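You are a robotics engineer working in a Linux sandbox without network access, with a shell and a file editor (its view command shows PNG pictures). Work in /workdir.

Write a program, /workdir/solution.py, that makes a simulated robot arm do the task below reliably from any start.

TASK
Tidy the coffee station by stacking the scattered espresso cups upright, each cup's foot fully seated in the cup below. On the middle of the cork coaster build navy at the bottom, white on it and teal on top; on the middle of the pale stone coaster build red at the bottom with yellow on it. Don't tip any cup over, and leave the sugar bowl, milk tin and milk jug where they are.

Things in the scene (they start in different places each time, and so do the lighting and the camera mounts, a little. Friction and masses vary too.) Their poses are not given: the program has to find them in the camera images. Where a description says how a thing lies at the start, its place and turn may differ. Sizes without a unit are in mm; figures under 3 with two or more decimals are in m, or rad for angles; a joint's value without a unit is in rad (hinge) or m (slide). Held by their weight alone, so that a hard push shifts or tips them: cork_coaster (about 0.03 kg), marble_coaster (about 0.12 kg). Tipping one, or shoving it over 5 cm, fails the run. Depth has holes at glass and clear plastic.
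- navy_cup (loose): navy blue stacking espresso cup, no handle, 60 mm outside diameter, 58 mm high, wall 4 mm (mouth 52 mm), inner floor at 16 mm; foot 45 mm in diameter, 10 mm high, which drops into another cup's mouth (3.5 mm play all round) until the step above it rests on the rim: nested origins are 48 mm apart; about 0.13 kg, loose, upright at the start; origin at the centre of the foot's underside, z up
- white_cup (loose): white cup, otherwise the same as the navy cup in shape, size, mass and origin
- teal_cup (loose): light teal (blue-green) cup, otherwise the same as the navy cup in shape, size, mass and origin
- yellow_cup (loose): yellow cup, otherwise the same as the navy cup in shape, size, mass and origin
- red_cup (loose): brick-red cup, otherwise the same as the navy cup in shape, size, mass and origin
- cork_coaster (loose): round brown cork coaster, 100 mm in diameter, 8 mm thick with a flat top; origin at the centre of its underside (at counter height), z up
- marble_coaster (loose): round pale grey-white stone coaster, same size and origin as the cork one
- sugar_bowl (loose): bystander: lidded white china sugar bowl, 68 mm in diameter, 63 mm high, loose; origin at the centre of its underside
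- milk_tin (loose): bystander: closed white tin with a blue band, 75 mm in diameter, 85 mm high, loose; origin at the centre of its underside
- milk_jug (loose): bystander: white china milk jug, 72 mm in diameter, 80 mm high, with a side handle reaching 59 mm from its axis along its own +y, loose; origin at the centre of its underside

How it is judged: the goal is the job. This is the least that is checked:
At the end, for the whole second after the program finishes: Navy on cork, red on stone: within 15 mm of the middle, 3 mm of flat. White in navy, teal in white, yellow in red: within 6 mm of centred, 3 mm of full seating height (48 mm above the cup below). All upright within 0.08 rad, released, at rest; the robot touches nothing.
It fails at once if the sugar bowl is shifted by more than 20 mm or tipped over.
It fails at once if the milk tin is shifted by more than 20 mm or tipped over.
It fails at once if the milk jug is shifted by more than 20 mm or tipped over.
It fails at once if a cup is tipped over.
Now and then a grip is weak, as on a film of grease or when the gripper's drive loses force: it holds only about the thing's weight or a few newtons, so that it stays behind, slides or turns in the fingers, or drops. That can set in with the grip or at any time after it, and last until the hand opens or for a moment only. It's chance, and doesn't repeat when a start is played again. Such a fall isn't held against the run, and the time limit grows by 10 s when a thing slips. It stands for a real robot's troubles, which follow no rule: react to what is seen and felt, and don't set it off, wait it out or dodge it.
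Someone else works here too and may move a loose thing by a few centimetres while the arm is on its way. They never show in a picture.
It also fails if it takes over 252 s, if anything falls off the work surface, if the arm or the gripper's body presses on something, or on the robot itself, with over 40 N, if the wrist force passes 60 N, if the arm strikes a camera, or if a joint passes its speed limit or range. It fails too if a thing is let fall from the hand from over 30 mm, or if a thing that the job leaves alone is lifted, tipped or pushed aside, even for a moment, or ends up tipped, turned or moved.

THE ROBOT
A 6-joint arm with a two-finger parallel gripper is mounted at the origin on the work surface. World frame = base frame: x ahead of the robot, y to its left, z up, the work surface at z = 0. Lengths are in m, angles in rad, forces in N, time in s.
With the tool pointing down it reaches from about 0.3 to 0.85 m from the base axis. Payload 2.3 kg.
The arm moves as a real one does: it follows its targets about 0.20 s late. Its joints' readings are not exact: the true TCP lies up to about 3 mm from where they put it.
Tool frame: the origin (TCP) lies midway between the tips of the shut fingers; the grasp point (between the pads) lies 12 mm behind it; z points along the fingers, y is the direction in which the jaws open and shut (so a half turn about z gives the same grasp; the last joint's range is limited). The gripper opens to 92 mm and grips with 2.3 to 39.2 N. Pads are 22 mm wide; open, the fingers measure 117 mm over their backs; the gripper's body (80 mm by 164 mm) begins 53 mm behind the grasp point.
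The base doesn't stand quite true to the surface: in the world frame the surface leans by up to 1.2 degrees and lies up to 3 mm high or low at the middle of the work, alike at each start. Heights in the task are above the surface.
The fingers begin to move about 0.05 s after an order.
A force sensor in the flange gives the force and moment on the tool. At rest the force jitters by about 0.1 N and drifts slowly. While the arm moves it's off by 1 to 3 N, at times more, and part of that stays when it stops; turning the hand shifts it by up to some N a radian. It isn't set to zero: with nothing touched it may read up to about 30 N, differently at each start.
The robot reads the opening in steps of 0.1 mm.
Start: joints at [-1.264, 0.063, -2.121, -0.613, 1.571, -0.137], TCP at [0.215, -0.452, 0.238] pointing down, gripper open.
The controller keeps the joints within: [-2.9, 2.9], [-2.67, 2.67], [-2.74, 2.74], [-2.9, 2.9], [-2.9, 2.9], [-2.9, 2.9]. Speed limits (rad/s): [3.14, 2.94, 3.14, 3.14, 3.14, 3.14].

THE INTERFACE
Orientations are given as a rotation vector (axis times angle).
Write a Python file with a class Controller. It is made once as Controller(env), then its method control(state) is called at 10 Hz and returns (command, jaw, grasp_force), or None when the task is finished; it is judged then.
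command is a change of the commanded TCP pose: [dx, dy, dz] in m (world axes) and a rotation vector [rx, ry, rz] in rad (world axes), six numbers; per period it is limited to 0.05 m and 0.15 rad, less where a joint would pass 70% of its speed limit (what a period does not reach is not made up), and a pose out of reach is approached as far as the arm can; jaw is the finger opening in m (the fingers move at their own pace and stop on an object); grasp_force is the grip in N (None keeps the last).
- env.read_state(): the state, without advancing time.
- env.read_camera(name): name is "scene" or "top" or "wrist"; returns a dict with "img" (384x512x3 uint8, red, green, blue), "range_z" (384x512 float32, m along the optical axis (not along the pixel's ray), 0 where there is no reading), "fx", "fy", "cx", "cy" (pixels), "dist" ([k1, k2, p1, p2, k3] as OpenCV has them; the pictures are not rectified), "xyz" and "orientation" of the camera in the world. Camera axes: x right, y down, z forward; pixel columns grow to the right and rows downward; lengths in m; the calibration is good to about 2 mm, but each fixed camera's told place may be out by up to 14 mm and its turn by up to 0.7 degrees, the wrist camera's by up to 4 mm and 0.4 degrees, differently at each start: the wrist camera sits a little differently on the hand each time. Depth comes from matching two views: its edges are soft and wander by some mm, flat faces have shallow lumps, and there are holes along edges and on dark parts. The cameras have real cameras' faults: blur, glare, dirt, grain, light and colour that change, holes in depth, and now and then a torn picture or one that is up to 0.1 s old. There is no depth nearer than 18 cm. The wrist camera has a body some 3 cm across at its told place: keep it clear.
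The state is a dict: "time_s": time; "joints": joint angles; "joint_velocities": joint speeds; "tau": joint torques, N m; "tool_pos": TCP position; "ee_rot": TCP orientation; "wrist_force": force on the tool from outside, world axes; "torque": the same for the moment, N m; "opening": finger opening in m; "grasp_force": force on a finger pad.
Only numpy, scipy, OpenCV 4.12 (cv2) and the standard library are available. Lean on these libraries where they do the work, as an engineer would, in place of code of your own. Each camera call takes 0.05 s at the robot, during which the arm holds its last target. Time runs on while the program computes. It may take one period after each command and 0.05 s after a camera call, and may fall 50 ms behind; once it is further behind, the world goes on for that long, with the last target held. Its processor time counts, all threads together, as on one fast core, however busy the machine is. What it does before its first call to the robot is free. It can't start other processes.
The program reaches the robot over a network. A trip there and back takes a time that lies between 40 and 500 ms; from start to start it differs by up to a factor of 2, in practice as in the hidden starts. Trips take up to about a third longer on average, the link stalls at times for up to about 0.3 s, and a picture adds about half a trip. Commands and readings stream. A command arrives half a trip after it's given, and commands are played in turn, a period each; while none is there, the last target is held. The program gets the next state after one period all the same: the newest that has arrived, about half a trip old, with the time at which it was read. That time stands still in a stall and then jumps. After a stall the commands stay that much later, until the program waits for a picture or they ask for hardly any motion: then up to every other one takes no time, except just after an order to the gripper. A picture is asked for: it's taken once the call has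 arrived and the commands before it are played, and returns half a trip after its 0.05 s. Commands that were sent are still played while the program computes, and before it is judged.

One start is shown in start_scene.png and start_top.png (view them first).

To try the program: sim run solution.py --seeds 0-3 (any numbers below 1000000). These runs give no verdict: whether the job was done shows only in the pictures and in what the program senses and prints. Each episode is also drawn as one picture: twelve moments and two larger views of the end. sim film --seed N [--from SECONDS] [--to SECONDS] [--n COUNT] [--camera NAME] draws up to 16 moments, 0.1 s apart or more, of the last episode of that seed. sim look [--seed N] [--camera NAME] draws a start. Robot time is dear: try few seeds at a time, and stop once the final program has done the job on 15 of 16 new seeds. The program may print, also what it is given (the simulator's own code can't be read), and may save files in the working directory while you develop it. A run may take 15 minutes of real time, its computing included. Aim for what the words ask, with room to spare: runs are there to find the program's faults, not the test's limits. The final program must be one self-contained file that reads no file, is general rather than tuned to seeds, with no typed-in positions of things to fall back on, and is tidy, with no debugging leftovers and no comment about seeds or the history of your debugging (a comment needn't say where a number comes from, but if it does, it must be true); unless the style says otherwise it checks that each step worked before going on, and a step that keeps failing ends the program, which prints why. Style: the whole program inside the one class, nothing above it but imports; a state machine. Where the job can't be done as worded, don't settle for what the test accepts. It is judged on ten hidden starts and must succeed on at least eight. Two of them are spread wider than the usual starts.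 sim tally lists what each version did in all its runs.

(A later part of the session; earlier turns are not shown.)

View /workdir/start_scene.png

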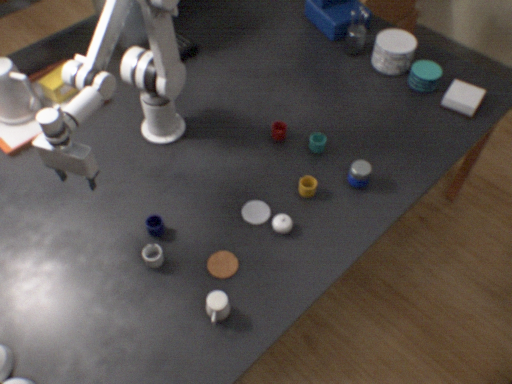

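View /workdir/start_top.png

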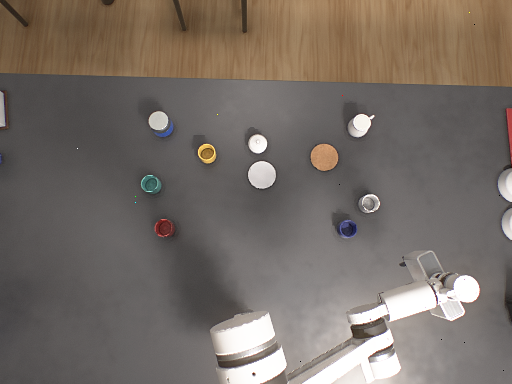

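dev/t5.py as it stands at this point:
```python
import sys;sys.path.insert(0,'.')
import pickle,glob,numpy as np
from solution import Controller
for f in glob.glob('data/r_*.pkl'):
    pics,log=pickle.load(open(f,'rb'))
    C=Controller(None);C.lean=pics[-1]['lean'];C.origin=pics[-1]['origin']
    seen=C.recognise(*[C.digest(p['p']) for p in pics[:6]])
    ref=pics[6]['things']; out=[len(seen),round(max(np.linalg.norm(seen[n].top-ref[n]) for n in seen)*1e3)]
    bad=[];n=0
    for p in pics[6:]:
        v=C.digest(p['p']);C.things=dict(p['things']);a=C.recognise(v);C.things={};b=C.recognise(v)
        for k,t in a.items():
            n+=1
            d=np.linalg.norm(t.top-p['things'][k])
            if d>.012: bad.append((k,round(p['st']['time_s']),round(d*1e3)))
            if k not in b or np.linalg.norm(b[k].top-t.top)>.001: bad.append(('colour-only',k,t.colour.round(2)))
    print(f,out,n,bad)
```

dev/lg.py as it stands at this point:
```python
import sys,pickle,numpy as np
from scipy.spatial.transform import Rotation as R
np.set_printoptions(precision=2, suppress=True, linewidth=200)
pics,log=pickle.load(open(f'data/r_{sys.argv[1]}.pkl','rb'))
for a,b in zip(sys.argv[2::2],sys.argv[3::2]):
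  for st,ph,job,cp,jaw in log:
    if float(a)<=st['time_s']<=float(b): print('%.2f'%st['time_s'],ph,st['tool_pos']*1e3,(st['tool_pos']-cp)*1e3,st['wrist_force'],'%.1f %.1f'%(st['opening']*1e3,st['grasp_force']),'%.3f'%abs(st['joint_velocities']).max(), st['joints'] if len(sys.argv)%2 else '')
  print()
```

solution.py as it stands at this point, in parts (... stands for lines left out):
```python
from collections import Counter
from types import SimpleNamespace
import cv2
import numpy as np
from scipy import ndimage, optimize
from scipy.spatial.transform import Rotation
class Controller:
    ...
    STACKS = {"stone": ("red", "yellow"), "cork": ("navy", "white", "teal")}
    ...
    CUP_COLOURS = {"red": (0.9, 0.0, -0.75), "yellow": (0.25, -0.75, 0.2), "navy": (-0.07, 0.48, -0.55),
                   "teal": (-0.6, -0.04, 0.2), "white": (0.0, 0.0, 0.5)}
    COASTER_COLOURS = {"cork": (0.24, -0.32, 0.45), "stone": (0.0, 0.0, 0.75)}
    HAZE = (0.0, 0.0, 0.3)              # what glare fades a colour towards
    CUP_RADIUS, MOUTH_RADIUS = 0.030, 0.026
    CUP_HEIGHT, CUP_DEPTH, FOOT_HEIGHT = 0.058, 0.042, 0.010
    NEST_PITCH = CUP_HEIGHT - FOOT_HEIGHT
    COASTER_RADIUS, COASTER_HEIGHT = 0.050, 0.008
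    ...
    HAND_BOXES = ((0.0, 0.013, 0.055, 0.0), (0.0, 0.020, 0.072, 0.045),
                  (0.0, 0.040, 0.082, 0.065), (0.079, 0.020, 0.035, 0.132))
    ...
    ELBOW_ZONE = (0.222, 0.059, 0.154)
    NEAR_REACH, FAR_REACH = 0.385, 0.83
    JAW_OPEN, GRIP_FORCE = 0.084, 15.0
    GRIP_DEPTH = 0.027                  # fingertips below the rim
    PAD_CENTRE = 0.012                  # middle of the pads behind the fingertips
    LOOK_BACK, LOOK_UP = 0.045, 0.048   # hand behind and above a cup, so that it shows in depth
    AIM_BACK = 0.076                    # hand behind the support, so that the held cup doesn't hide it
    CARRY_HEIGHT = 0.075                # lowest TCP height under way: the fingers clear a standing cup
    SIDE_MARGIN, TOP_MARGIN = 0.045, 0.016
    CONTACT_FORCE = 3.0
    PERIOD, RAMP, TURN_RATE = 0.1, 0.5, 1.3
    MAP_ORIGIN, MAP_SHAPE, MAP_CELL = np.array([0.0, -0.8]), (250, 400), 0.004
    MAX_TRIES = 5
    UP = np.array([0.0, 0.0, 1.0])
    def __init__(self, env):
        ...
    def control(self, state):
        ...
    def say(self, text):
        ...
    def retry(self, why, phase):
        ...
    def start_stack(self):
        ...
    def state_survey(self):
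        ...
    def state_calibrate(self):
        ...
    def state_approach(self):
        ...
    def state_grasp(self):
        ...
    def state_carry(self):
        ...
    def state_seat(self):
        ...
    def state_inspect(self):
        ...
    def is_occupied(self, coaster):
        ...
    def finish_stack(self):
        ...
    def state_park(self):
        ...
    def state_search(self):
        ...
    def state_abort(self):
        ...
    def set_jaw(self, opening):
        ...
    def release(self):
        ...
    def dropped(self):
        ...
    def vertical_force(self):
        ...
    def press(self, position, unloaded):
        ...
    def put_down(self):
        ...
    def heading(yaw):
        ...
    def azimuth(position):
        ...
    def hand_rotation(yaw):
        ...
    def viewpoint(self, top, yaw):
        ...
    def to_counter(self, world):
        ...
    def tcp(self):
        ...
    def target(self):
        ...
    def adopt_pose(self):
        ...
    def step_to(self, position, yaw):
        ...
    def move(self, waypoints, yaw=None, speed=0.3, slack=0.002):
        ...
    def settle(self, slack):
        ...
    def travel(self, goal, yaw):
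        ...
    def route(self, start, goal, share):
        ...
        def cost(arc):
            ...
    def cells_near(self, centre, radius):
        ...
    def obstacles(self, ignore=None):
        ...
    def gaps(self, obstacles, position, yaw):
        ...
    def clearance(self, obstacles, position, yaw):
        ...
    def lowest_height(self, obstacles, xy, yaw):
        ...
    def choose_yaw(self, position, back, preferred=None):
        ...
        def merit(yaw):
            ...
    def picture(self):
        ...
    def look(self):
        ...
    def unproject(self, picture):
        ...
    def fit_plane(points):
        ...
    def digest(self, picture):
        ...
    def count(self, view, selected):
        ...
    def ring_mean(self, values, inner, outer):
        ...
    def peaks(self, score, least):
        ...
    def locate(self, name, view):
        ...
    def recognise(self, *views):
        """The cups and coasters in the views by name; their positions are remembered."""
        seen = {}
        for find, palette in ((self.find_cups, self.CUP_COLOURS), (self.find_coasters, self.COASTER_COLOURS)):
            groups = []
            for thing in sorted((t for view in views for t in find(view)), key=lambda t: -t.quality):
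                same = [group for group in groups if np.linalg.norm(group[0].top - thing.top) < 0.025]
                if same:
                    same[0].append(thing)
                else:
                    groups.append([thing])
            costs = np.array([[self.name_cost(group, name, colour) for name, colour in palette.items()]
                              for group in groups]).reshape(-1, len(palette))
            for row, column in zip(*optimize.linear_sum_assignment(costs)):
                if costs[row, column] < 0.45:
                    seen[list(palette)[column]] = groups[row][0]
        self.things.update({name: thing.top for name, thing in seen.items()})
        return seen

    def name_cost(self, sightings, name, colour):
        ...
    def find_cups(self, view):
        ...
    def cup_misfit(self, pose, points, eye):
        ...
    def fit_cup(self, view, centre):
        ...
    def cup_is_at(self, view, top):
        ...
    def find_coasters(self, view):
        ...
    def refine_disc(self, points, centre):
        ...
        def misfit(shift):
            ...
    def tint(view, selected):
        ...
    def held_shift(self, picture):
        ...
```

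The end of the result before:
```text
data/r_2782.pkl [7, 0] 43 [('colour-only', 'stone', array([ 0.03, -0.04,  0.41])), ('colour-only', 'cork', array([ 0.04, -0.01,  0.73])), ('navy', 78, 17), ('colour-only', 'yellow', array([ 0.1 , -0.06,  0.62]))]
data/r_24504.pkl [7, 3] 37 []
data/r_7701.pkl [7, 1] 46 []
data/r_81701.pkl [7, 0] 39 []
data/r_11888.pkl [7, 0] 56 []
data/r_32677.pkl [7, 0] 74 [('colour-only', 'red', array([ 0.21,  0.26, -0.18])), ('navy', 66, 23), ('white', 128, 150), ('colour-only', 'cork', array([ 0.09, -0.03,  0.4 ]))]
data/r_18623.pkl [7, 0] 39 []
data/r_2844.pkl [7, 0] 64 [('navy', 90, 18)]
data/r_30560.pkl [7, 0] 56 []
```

```bash
cd /workdir; cat > dev/v6.py <<'E'
import sys;sys.path.insert(0,'.')
import pickle,glob,numpy as np,cv2
from solution import Controller
ims=[]
for f in ('2782','32677'):
    pics,log=pickle.load(open(f'data/r_{f}.pkl','rb'))
    C=Controller(None);C.lean=pics[-1]['lean'];C.origin=pics[-1]['origin']
    for p in pics[6:]:
        v=C.digest(p['p']);C.things=dict(p['things']);a=C.recognise(v);C.things={};b=C.recognise(v)
        if any(k not in b or np.linalg.norm(b[k].top-t.top)>.001 for k,t in a.items()): ims.append(p['p']['img'][...,::-1]);print(p['st']['time_s'],p['phase'],v.grey,{k:t.colour.round(2) for k,t in a.items()})
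cv2.imwrite('pics/d.png',np.hstack(ims))
E
python3 dev/v6.py
```

View /workdir/pics/d.png

```text
49.4083 inspect [115. 104.  92.] {'red': array([ 0.54,  0.14, -0.51]), 'stone': array([ 0.03, -0.04,  0.41]), 'cork': array([ 0.04, -0.01,  0.73])}
148.5 inspect [110. 101.  89.] {'teal': array([-0.49, -0.05,  0.15]), 'yellow': array([ 0.1 , -0.06,  0.62]), 'cork': array([ 0.28, -0.28,  0.42]), 'stone': array([-0.01, -0.02,  0.76])}
26.6083 grasp [112. 100.  94.] {'red': array([ 0.21,  0.26, -0.18])}
132.0583 approach [101.  90.  84.] {'white': array([ 0.03, -0.03,  0.42]), 'navy': array([-0.17,  0.24,  0.08]), 'cork': array([ 0.09, -0.03,  0.4 ])}
```

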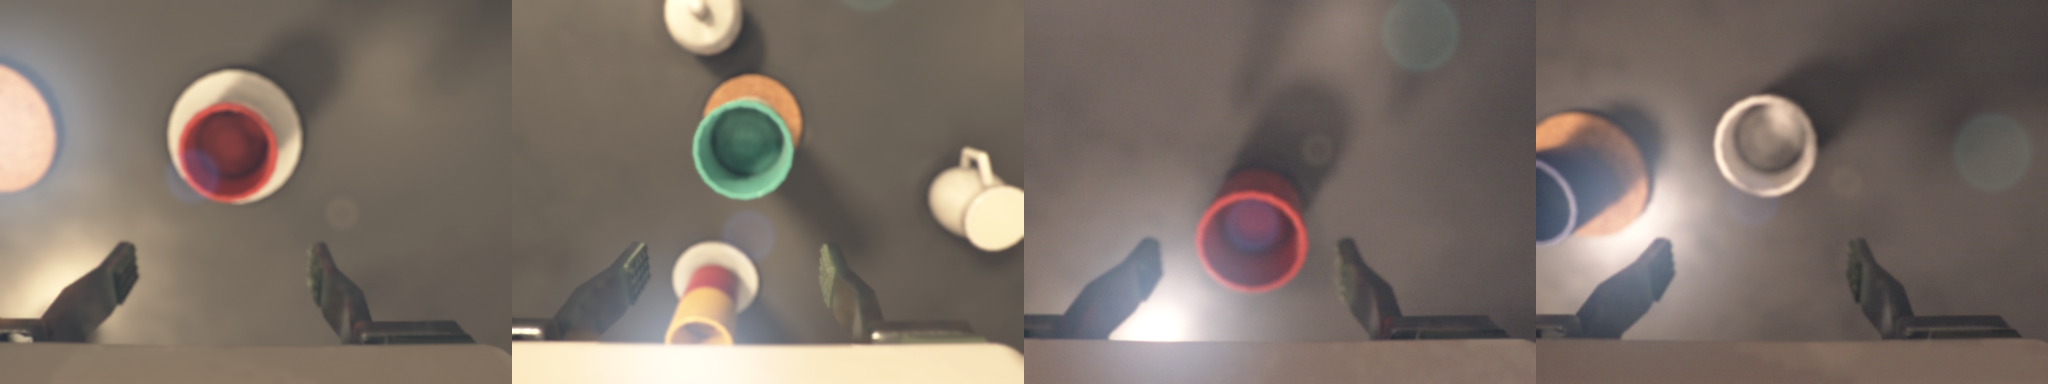

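```bash
cd /workdir; python3 - <<'E'
s=open('solution.py').read()
def rep(a,b,n=1):
    global s
    assert s.count(a)==n,(a,s.count(a))
    s=s.replace(a,b)
rep('''            for row, column in zip(*optimize.linear_sum_assignment(costs)):
                if costs[row, column] < 0.45:
                    seen[list(palette)[column]] = groups[row][0]
''','''            rows, columns = optimize.linear_sum_assignment(costs)
            for row, column in zip(rows, columns):
                swaps = costs[row, columns] + costs[rows, column] - costs[row, column] - costs[rows, columns]
                if costs[row, column] < 0.45 and (swaps[rows != row] > 0.15).all():
                    seen[list(palette)[column]] = groups[row][0]
''')
rep('"""The cups and coasters in the views by name; their positions are remembered."""','''"""The cups and coasters in the views by name; their positions are remembered.

        Two things whose names would fit nearly as well the other way round are left out.
        """''')
open('solution.py','w').write(s)
E
python3 dev/t5.py | cut -c1-40
cat > dev/fault_tail.py <<'E'

Rec = Controller
class Controller(Rec):
    def __init__(s, env):
        super().__init__(env); s._done=set(); s._open=0; s._n=0; s._ph=None
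    def once(s,key):
        if key in s._done or key not in FAULTS: return False
        s._done.add(key); s.say('INJECT %s at %s'%(key,s.tcp())); return True
    def state_seat(s):
        if s.once(('rim',s.cup)): s.things[s.support]=s.things[s.support]+[0.005,0.004,0]
        if s.once(('off',s.cup)): s.things[s.support]=s.things[s.support]+[0.012,0.008,0]
        return (yield from super().state_seat())
    def held_shift(s,p):
        r=super().held_shift(p)
        if s.phase=='carry' and s.once(('shift',s.cup)): return (0.01,0.0)
        return r
    def control(s, st):
        c=super().control(st)
        s._n=s._n+1 if s._ph==s.phase else 0; s._ph=s.phase
        if c is None: return c
        if s.phase=='carry' and s._n==16 and s.once(('drop',s.cup)): s._open=3
        if s.phase=='seat' and s._n==0 and s.once(('dropaim',s.cup)): s._open=3
        if s.phase=='seat' and s._n==20 and s.once(('drophover',s.cup)): s._open=3
        if s._open: s._open-=1; return c[0],0.075,c[2]
        return c
E
touch dev/verbose
(cat solution.py dev/rec_tail.py dev/fault_tail.py; echo "FAULTS={('off','red'),('rim','yellow'),('shift','navy'),('drop','teal')}") > dev/fa.py
(cat solution.py dev/rec_tail.py dev/fault_tail.py; echo "FAULTS={('drop','red'),('drophover','yellow'),('dropaim','white')}") > dev/fb.py
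sim run dev/fa.py --seeds 9 | grep -v -e ' at [0-9]* 1.00' -e 'ratio 1.000';  sim run dev/fb.py --seeds 11 | grep -v -e ' at [0-9]* 1.00' -e 'ratio 1.000'
```

```text
data/r_2782.pkl [7, 0] 43 [('colour-only
data/r_24504.pkl [7, 3] 37 []
data/r_7701.pkl [7, 1] 46 []
data/r_81701.pkl [7, 0] 39 []
data/r_11888.pkl [7, 0] 56 []
data/r_32677.pkl [7, 0] 74 [('colour-onl
data/r_18623.pkl [7, 0] 39 []
data/r_2844.pkl [7, 0] 64 [('navy', 90, 
data/r_30560.pkl [7, 0] 56 []
seed 9: ran (193.09 s, 2.96 s of it while the program computed)
  peaks (forces smoothed over 0.04 s; joint_speed as a share of its limit): {'wrist_N': 15.28, 'joint_speed': 0.54}; upsets: ['navy_cup was moved 22 mm at 33.7 s']
  printed:
    tag 32677
    0.0 -> survey red stone
    12.7 -> calibrate red stone
    21.8 -> approach red stone
    24.9 -> grasp red stone
    30.9 -> carry red stone
      37.0 s  INJECT ('off', 'red') at [0.5002 0.4051 0.0753]
    37.0 -> seat red stone
      41.7 s     press 5.9
    42.5 -> inspect red stone
      44.0 s     MOVED stone [-12.  -8.  -0.]
      44.0 s  red cup: rim at 65.9 mm, 15.0 mm off the middle, has to be moved
    44.0 -> approach red stone
    45.8 -> grasp red stone
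    51.9 -> carry red stone
    54.2 -> seat red stone
      58.8 s     press 5.8
    59.6 -> inspect red stone
      61.1 s  red cup: rim at 65.9 mm, 0.9 mm off the middle
    61.1 -> approach yellow red
    63.7 -> grasp yellow red
    69.8 -> carry yellow red
      72.7 s  INJECT ('rim', 'yellow') at [0.5004 0.4031 0.1151]
    72.7 -> seat yellow red
      77.1 s     press 1.0
      79.1 s     press 6.1
    79.9 -> inspect yellow red
      81.4 s  yellow cup: rim at 113.9 mm, 7.0 mm off the middle
    81.4 -> approach navy cork
      84.4 s     MOVED navy [-19. -13.  -1.]
      84.4 s  navy cup has moved
    87.3 -> grasp navy cork
    93.3 -> carry navy cork
      96.6 s  INJECT ('shift', 'navy') at [0.3502 0.215  0.0754]
      96.6 s  navy cup shifted in the fingers
    96.6 -> park navy cork
    105.1 -> search navy cork
    108.2 -> approach navy cork
    112.1 -> grasp navy cork
    118.3 -> carry navy cork
    121.1 -> seat navy cork
     125.8 s     press 10.3
    126.6 -> inspect navy cork
     128.1 s  navy cup: rim at 66.0 mm, 0.9 mm off the middle
    128.1 -> approach white navy
    131.6 -> grasp white navy
    137.7 -> carry white navy
    142.4 -> seat white navy
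     146.8 s     press 0.2
     148.8 s     press 6.0
    149.6 -> inspect white navy
     151.1 s  white cup: rim at 113.9 mm, 1.3 mm off the middle
    151.1 -> approach teal white
    154.7 -> grasp teal white
    160.8 -> carry teal white
     162.9 s  INJECT ('drop', 'teal') at [ 0.5252 -0.1219  0.0758]
     164.6 s  teal cup dropped on the way
    164.6 -> search teal white
     167.7 s     MOVED teal [ 42. -57. -44.]
    167.7 -> approach teal white
    170.0 -> grasp teal white
    176.2 -> carry teal white
    179.8 -> seat teal white
     184.3 s     press -0.2
     186.3 s     press 6.7
    187.1 -> inspect teal white
     188.6 s  teal cup: rim at 162.0 mm, 1.5 mm off the middle
     191.0 s  yellow cup: rim at 113.9 mm, 7.2 mm off the middle
     191.0 s  both stacks are built
    191.0 -> end teal white
seed 9 drawn, picture: /workdir/pics/film_18_9.png
1 run
seed 11: ran (181.74 s, 3.05 s of it while the program computed)
  peaks (forces smoothed over 0.04 s; joint_speed as a share of its limit): {'wrist_N': 24.71, 'joint_speed': 0.44}
  printed:
    tag 51111
    0.0 -> survey red stone
    12.5 -> calibrate red stone
    20.2 -> approach red stone
    23.2 -> grasp red stone
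    29.3 -> carry red stone
      31.3 s     held 4 -0.06 -0.6 ratio 1.007 contrast 1.44
    31.3 -> seat red stone
      35.8 s     press 7.5
    36.5 -> inspect red stone
      37.9 s  red cup: rim at 65.8 mm, 1.3 mm off the middle
    37.9 -> approach yellow red
    42.0 -> grasp yellow red
    48.1 -> carry yellow red
    53.6 -> seat yellow red
      56.2 s  INJECT ('drophover', 'yellow') at [0.4607 0.3441 0.0994]
      59.1 s  the arm stopped 6.5 mm short of its target
      59.5 s     press 22.4
      60.4 s  yellow cup met the rim
    60.4 -> carry yellow red
      63.9 s  the arm stopped 6.4 mm short of its target
      63.9 s     held 16 -0.12 -0.6 ratio 1.357 contrast 1.36
      63.9 s  yellow cup shifted in the fingers
    63.9 -> park yellow red
      67.4 s     held 15 -0.06 -0.6 ratio 1.360 contrast 1.38
    73.6 -> search yellow red
    76.6 -> approach yellow red
    79.5 -> grasp yellow red
    85.6 -> carry yellow red
    88.0 -> seat yellow red
      92.4 s     press 0.2
      94.4 s     press 7.6
    95.2 -> inspect yellow red
      96.6 s  yellow cup: rim at 113.6 mm, 2.2 mm off the middle
    96.6 -> approach navy cork
    100.0 -> grasp navy cork
    106.0 -> carry navy cork
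    109.4 -> seat navy cork
     113.9 s     press 7.4
    114.6 -> inspect navy cork
     116.0 s  navy cup: rim at 65.8 mm, 1.2 mm off the middle
    116.0 -> approach white navy
    119.0 -> grasp white navy
    125.0 -> carry white navy
    128.9 -> seat white navy
     128.9 s  INJECT ('dropaim', 'white') at [0.5286 0.0406 0.1137]
     130.9 s  white cup dropped above its place
    130.9 -> search white navy
     133.6 s     MOVED white [-12. -17. -84.]
    133.6 -> approach white navy
    135.7 -> grasp white navy
    141.7 -> carry white navy
    144.4 -> seat white navy
     148.8 s     press 0.6
     151.9 s  the arm stopped 4.0 mm short of its target
     152.2 s     press 19.9
    153.1 -> inspect white navy
     155.9 s  the arm stopped 4.0 mm short of its target
     155.9 s  white cup: rim at 113.6 mm, 2.4 mm off the middle
    155.9 -> approach teal white
    159.0 -> grasp teal white
    165.4 -> carry teal white
    168.9 -> seat teal white
     173.2 s     press -0.0
     175.2 s     press 7.3
    176.0 -> inspect teal white
     177.4 s  teal cup: rim at 161.5 mm, 2.9 mm off the middle
     179.7 s  yellow cup: rim at 113.6 mm, 2.4 mm off the middle
     179.7 s  both stacks are built
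    179.7 -> end teal white
seed 11 drawn, picture: /workdir/pics/film_19_11.png
1 run
```

```bash
cd /workdir; python3 dev/lg.py 51111 138 142 145 151 | awk 'NR%2==0'; sim film --seed 11 --from 128.5 --to 150 --n 16 --camera wrist
```

```text
138.42 grasp [524.64  43.36  68.97] [-0.18  0.08  7.82] [-3.09  5.93 -3.11] 84.0 0.0 0.003 
138.62 grasp [524.73  43.36  68.8 ] [-0.3   0.2  19.35] [-2.84  5.87 -2.95] 84.0 0.0 0.021 
138.82 grasp [524.91  43.35  65.47] [-0.33  0.31 27.72] [-2.94  6.23 -3.96] 84.0 0.0 0.098 
139.03 grasp [524.64  43.36  56.25] [-0.72  0.39 25.  ] [-1.72  5.24 -3.36] 84.0 0.0 0.174 
139.22 grasp [523.96  43.39  44.67] [-1.42  0.43 14.71] [-3.53  6.62 -2.71] 84.0 0.0 0.192 
139.43 grasp [524.73  43.37  35.  ] [-0.65  0.4   5.04] [-3.44  6.53 -2.98] 84.0 0.0 0.115 
139.62 grasp [525.1   43.34  30.99] [-0.28  0.38  1.04] [-3.16  5.71 -2.88] 84.0 0.0 0.040 
139.82 grasp [525.5   43.32  30.51] [0.12 0.36 0.55] [-2.58  6.59 -2.86] 84.0 0.0 0.006 
140.03 grasp [525.5   43.07  30.28] [0.12 0.1  0.33] [-3.12  6.4  -3.09] 84.0 0.0 0.005 
140.22 grasp [525.41  42.98  30.04] [0.03 0.01 0.09] [-3.02  6.55 -3.09] 76.8 0.0 0.002 
140.43 grasp [525.44  42.94  30.04] [ 0.07 -0.02  0.09] [-3.22  6.27 -2.49] 59.4 15.0 0.002 
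140.63 grasp [525.44  42.95  30.04] [ 0.12 -0.05 -2.92] [-3.32  6.4  -2.5 ] 59.4 15.0 0.001 
140.82 grasp [525.43  42.95  30.02] [ 0.21 -0.11 -8.93] [-3.17  6.43 -2.63] 58.4 10.2 0.001 
141.03 grasp [525.4   42.94  30.22] [  0.24  -0.15 -11.74] [-2.64  6.54 -4.57] 58.4 9.4 0.035 
141.23 grasp [525.97  42.92  34.98] [ 0.81 -0.17 -6.97] [-3.02  5.86 -4.93] 58.4 15.0 0.103 
141.43 grasp [525.81  42.92  40.5 ] [ 0.65 -0.16 -1.45] [-2.58  6.36 -4.9 ] 58.4 15.0 0.059 
141.62 grasp [525.42  42.94  41.86] [ 0.26 -0.15 -0.09] [-2.44  6.05 -4.87] 58.4 15.0 0.013 

145.23 seat [488.18  95.02 113.44] [-13.39  -2.67  -0.22] [-3.75  3.75 -5.17] 58.4 15.0 0.002 
145.43 seat [488.53  95.1  113.41] [-33.11  -6.59  -0.57] [-3.72  3.97 -5.27] 58.4 15.0 0.033 
145.62 seat [494.05  96.19 113.59] [-49.89  -9.95  -0.74] [-3.14  4.77 -5.25] 58.4 15.0 0.138 
145.82 seat [506.92  98.75 113.68] [-55.58 -11.08   0.62] [-3.82  4.78 -4.88] 58.4 15.0 0.300 
146.01 seat [525.86 102.48 114.04] [-36.84  -7.24  12.35] [-3.21  4.65 -4.09] 58.4 15.0 0.369 
146.22 seat [549.52 107.17 114.28] [-13.23  -2.52  14.87] [-3.35  5.29 -5.49] 58.4 15.0 0.347 
146.43 seat [561.12 109.45 108.78] [-1.63 -0.24  9.37] [-2.53  4.21 -5.28] 58.4 15.0 0.158 
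146.62 seat [561.42 109.56 100.06] [-1.32 -0.13  0.64] [-3.71  4.44 -5.13] 58.4 15.0 0.057 
146.83 seat [562.19 109.59  99.56] [-0.56 -0.1   0.14] [-3.18  4.8  -4.96] 58.4 15.0 0.010 
147.03 seat [562.72 109.63  99.78] [-0.03 -0.06  0.37] [-3.42  4.81 -5.29] 58.4 15.0 0.005 
147.22 seat [562.69 109.62  99.47] [-0.07 -0.06  0.87] [-3.31  4.7  -4.66] 58.4 15.0 0.002 
147.43 seat [562.74 109.63  99.44] [-0.06 -0.03  2.77] [-3.26  4.45 -4.75] 58.4 15.0 0.001 
147.61 seat [562.8  109.68  99.33] [-0.03  0.04  4.59] [-3.21  4.76 -4.68] 58.4 15.0 0.009 
147.82 seat [562.92 109.77  98.29] [0.08 0.14 4.38] [-2.97  4.99 -5.13] 58.4 15.0 0.018 
148.03 seat [563.22 109.79  96.86] [0.38 0.15 2.94] [-3.11  4.8  -4.88] 58.4 15.0 0.028 
148.22 seat [563.39 109.81  95.18] [0.55 0.18 1.27] [-2.61  4.6  -4.78] 58.4 15.0 0.020 
148.42 seat [562.94 109.79  94.14] [0.1  0.15 0.22] [-3.79  4.96 -4.61] 58.4 15.0 0.004 
148.63 seat [562.93 109.79  94.09] [0.09 0.16 0.18] [-3.48  4.76 -4.6 ] 58.4 15.0 0.002 
148.83 seat [562.86 109.78  93.99] [0.01 0.15 0.34] [-3.41  4.62 -4.69] 58.4 15.0 0.002 
149.03 seat [562.83 109.77  93.94] [-0.05  0.15  1.65] [-3.31  4.56 -4.89] 58.4 15.0 0.002 
149.22 seat [562.81 109.78  93.91] [-0.1   0.18  4.07] [-3.43  4.66 -4.73] 58.4 15.0 0.002 
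149.43 seat [562.88 109.78  93.54] [-0.08  0.21  6.4 ] [-3.09  4.19 -4.8 ] 58.4 15.0 0.013 
149.63 seat [562.87 109.77  92.01] [-0.13  0.22  6.77] [-3.22  4.16 -4.71] 58.4 15.0 0.028 
149.82 seat [562.85 109.81  89.63] [-0.16  0.27  5.21] [-3.09  4.24 -4.91] 58.4 15.0 0.036 
150.03 seat [563.54 109.82  87.9 ] [0.53 0.28 3.48] [-5.65  4.53  4.98] 58.4 15.0 0.044 
150.23 seat [564.64 109.95  87.77] [1.62 0.41 3.35] [-8.3   5.02 12.78] 58.4 15.0 0.027 
150.43 seat [565.09 110.03  87.74] [2.08 0.49 3.32] [-8.8   4.92 14.55] 58.4 15.0 0.006 
150.62 seat [565.14 110.03  87.72] [2.13 0.49 3.3 ] [-9.17  4.79 14.9 ] 58.4 15.0 0.003 
150.82 seat [565.16 110.04  87.72] [2.14 0.5  3.3 ] [-8.69  5.05 14.62] 58.4 15.0 0.002 

picture: /workdir/pics/part_1_11.png
```

View /workdir/pics/part_1_11.png

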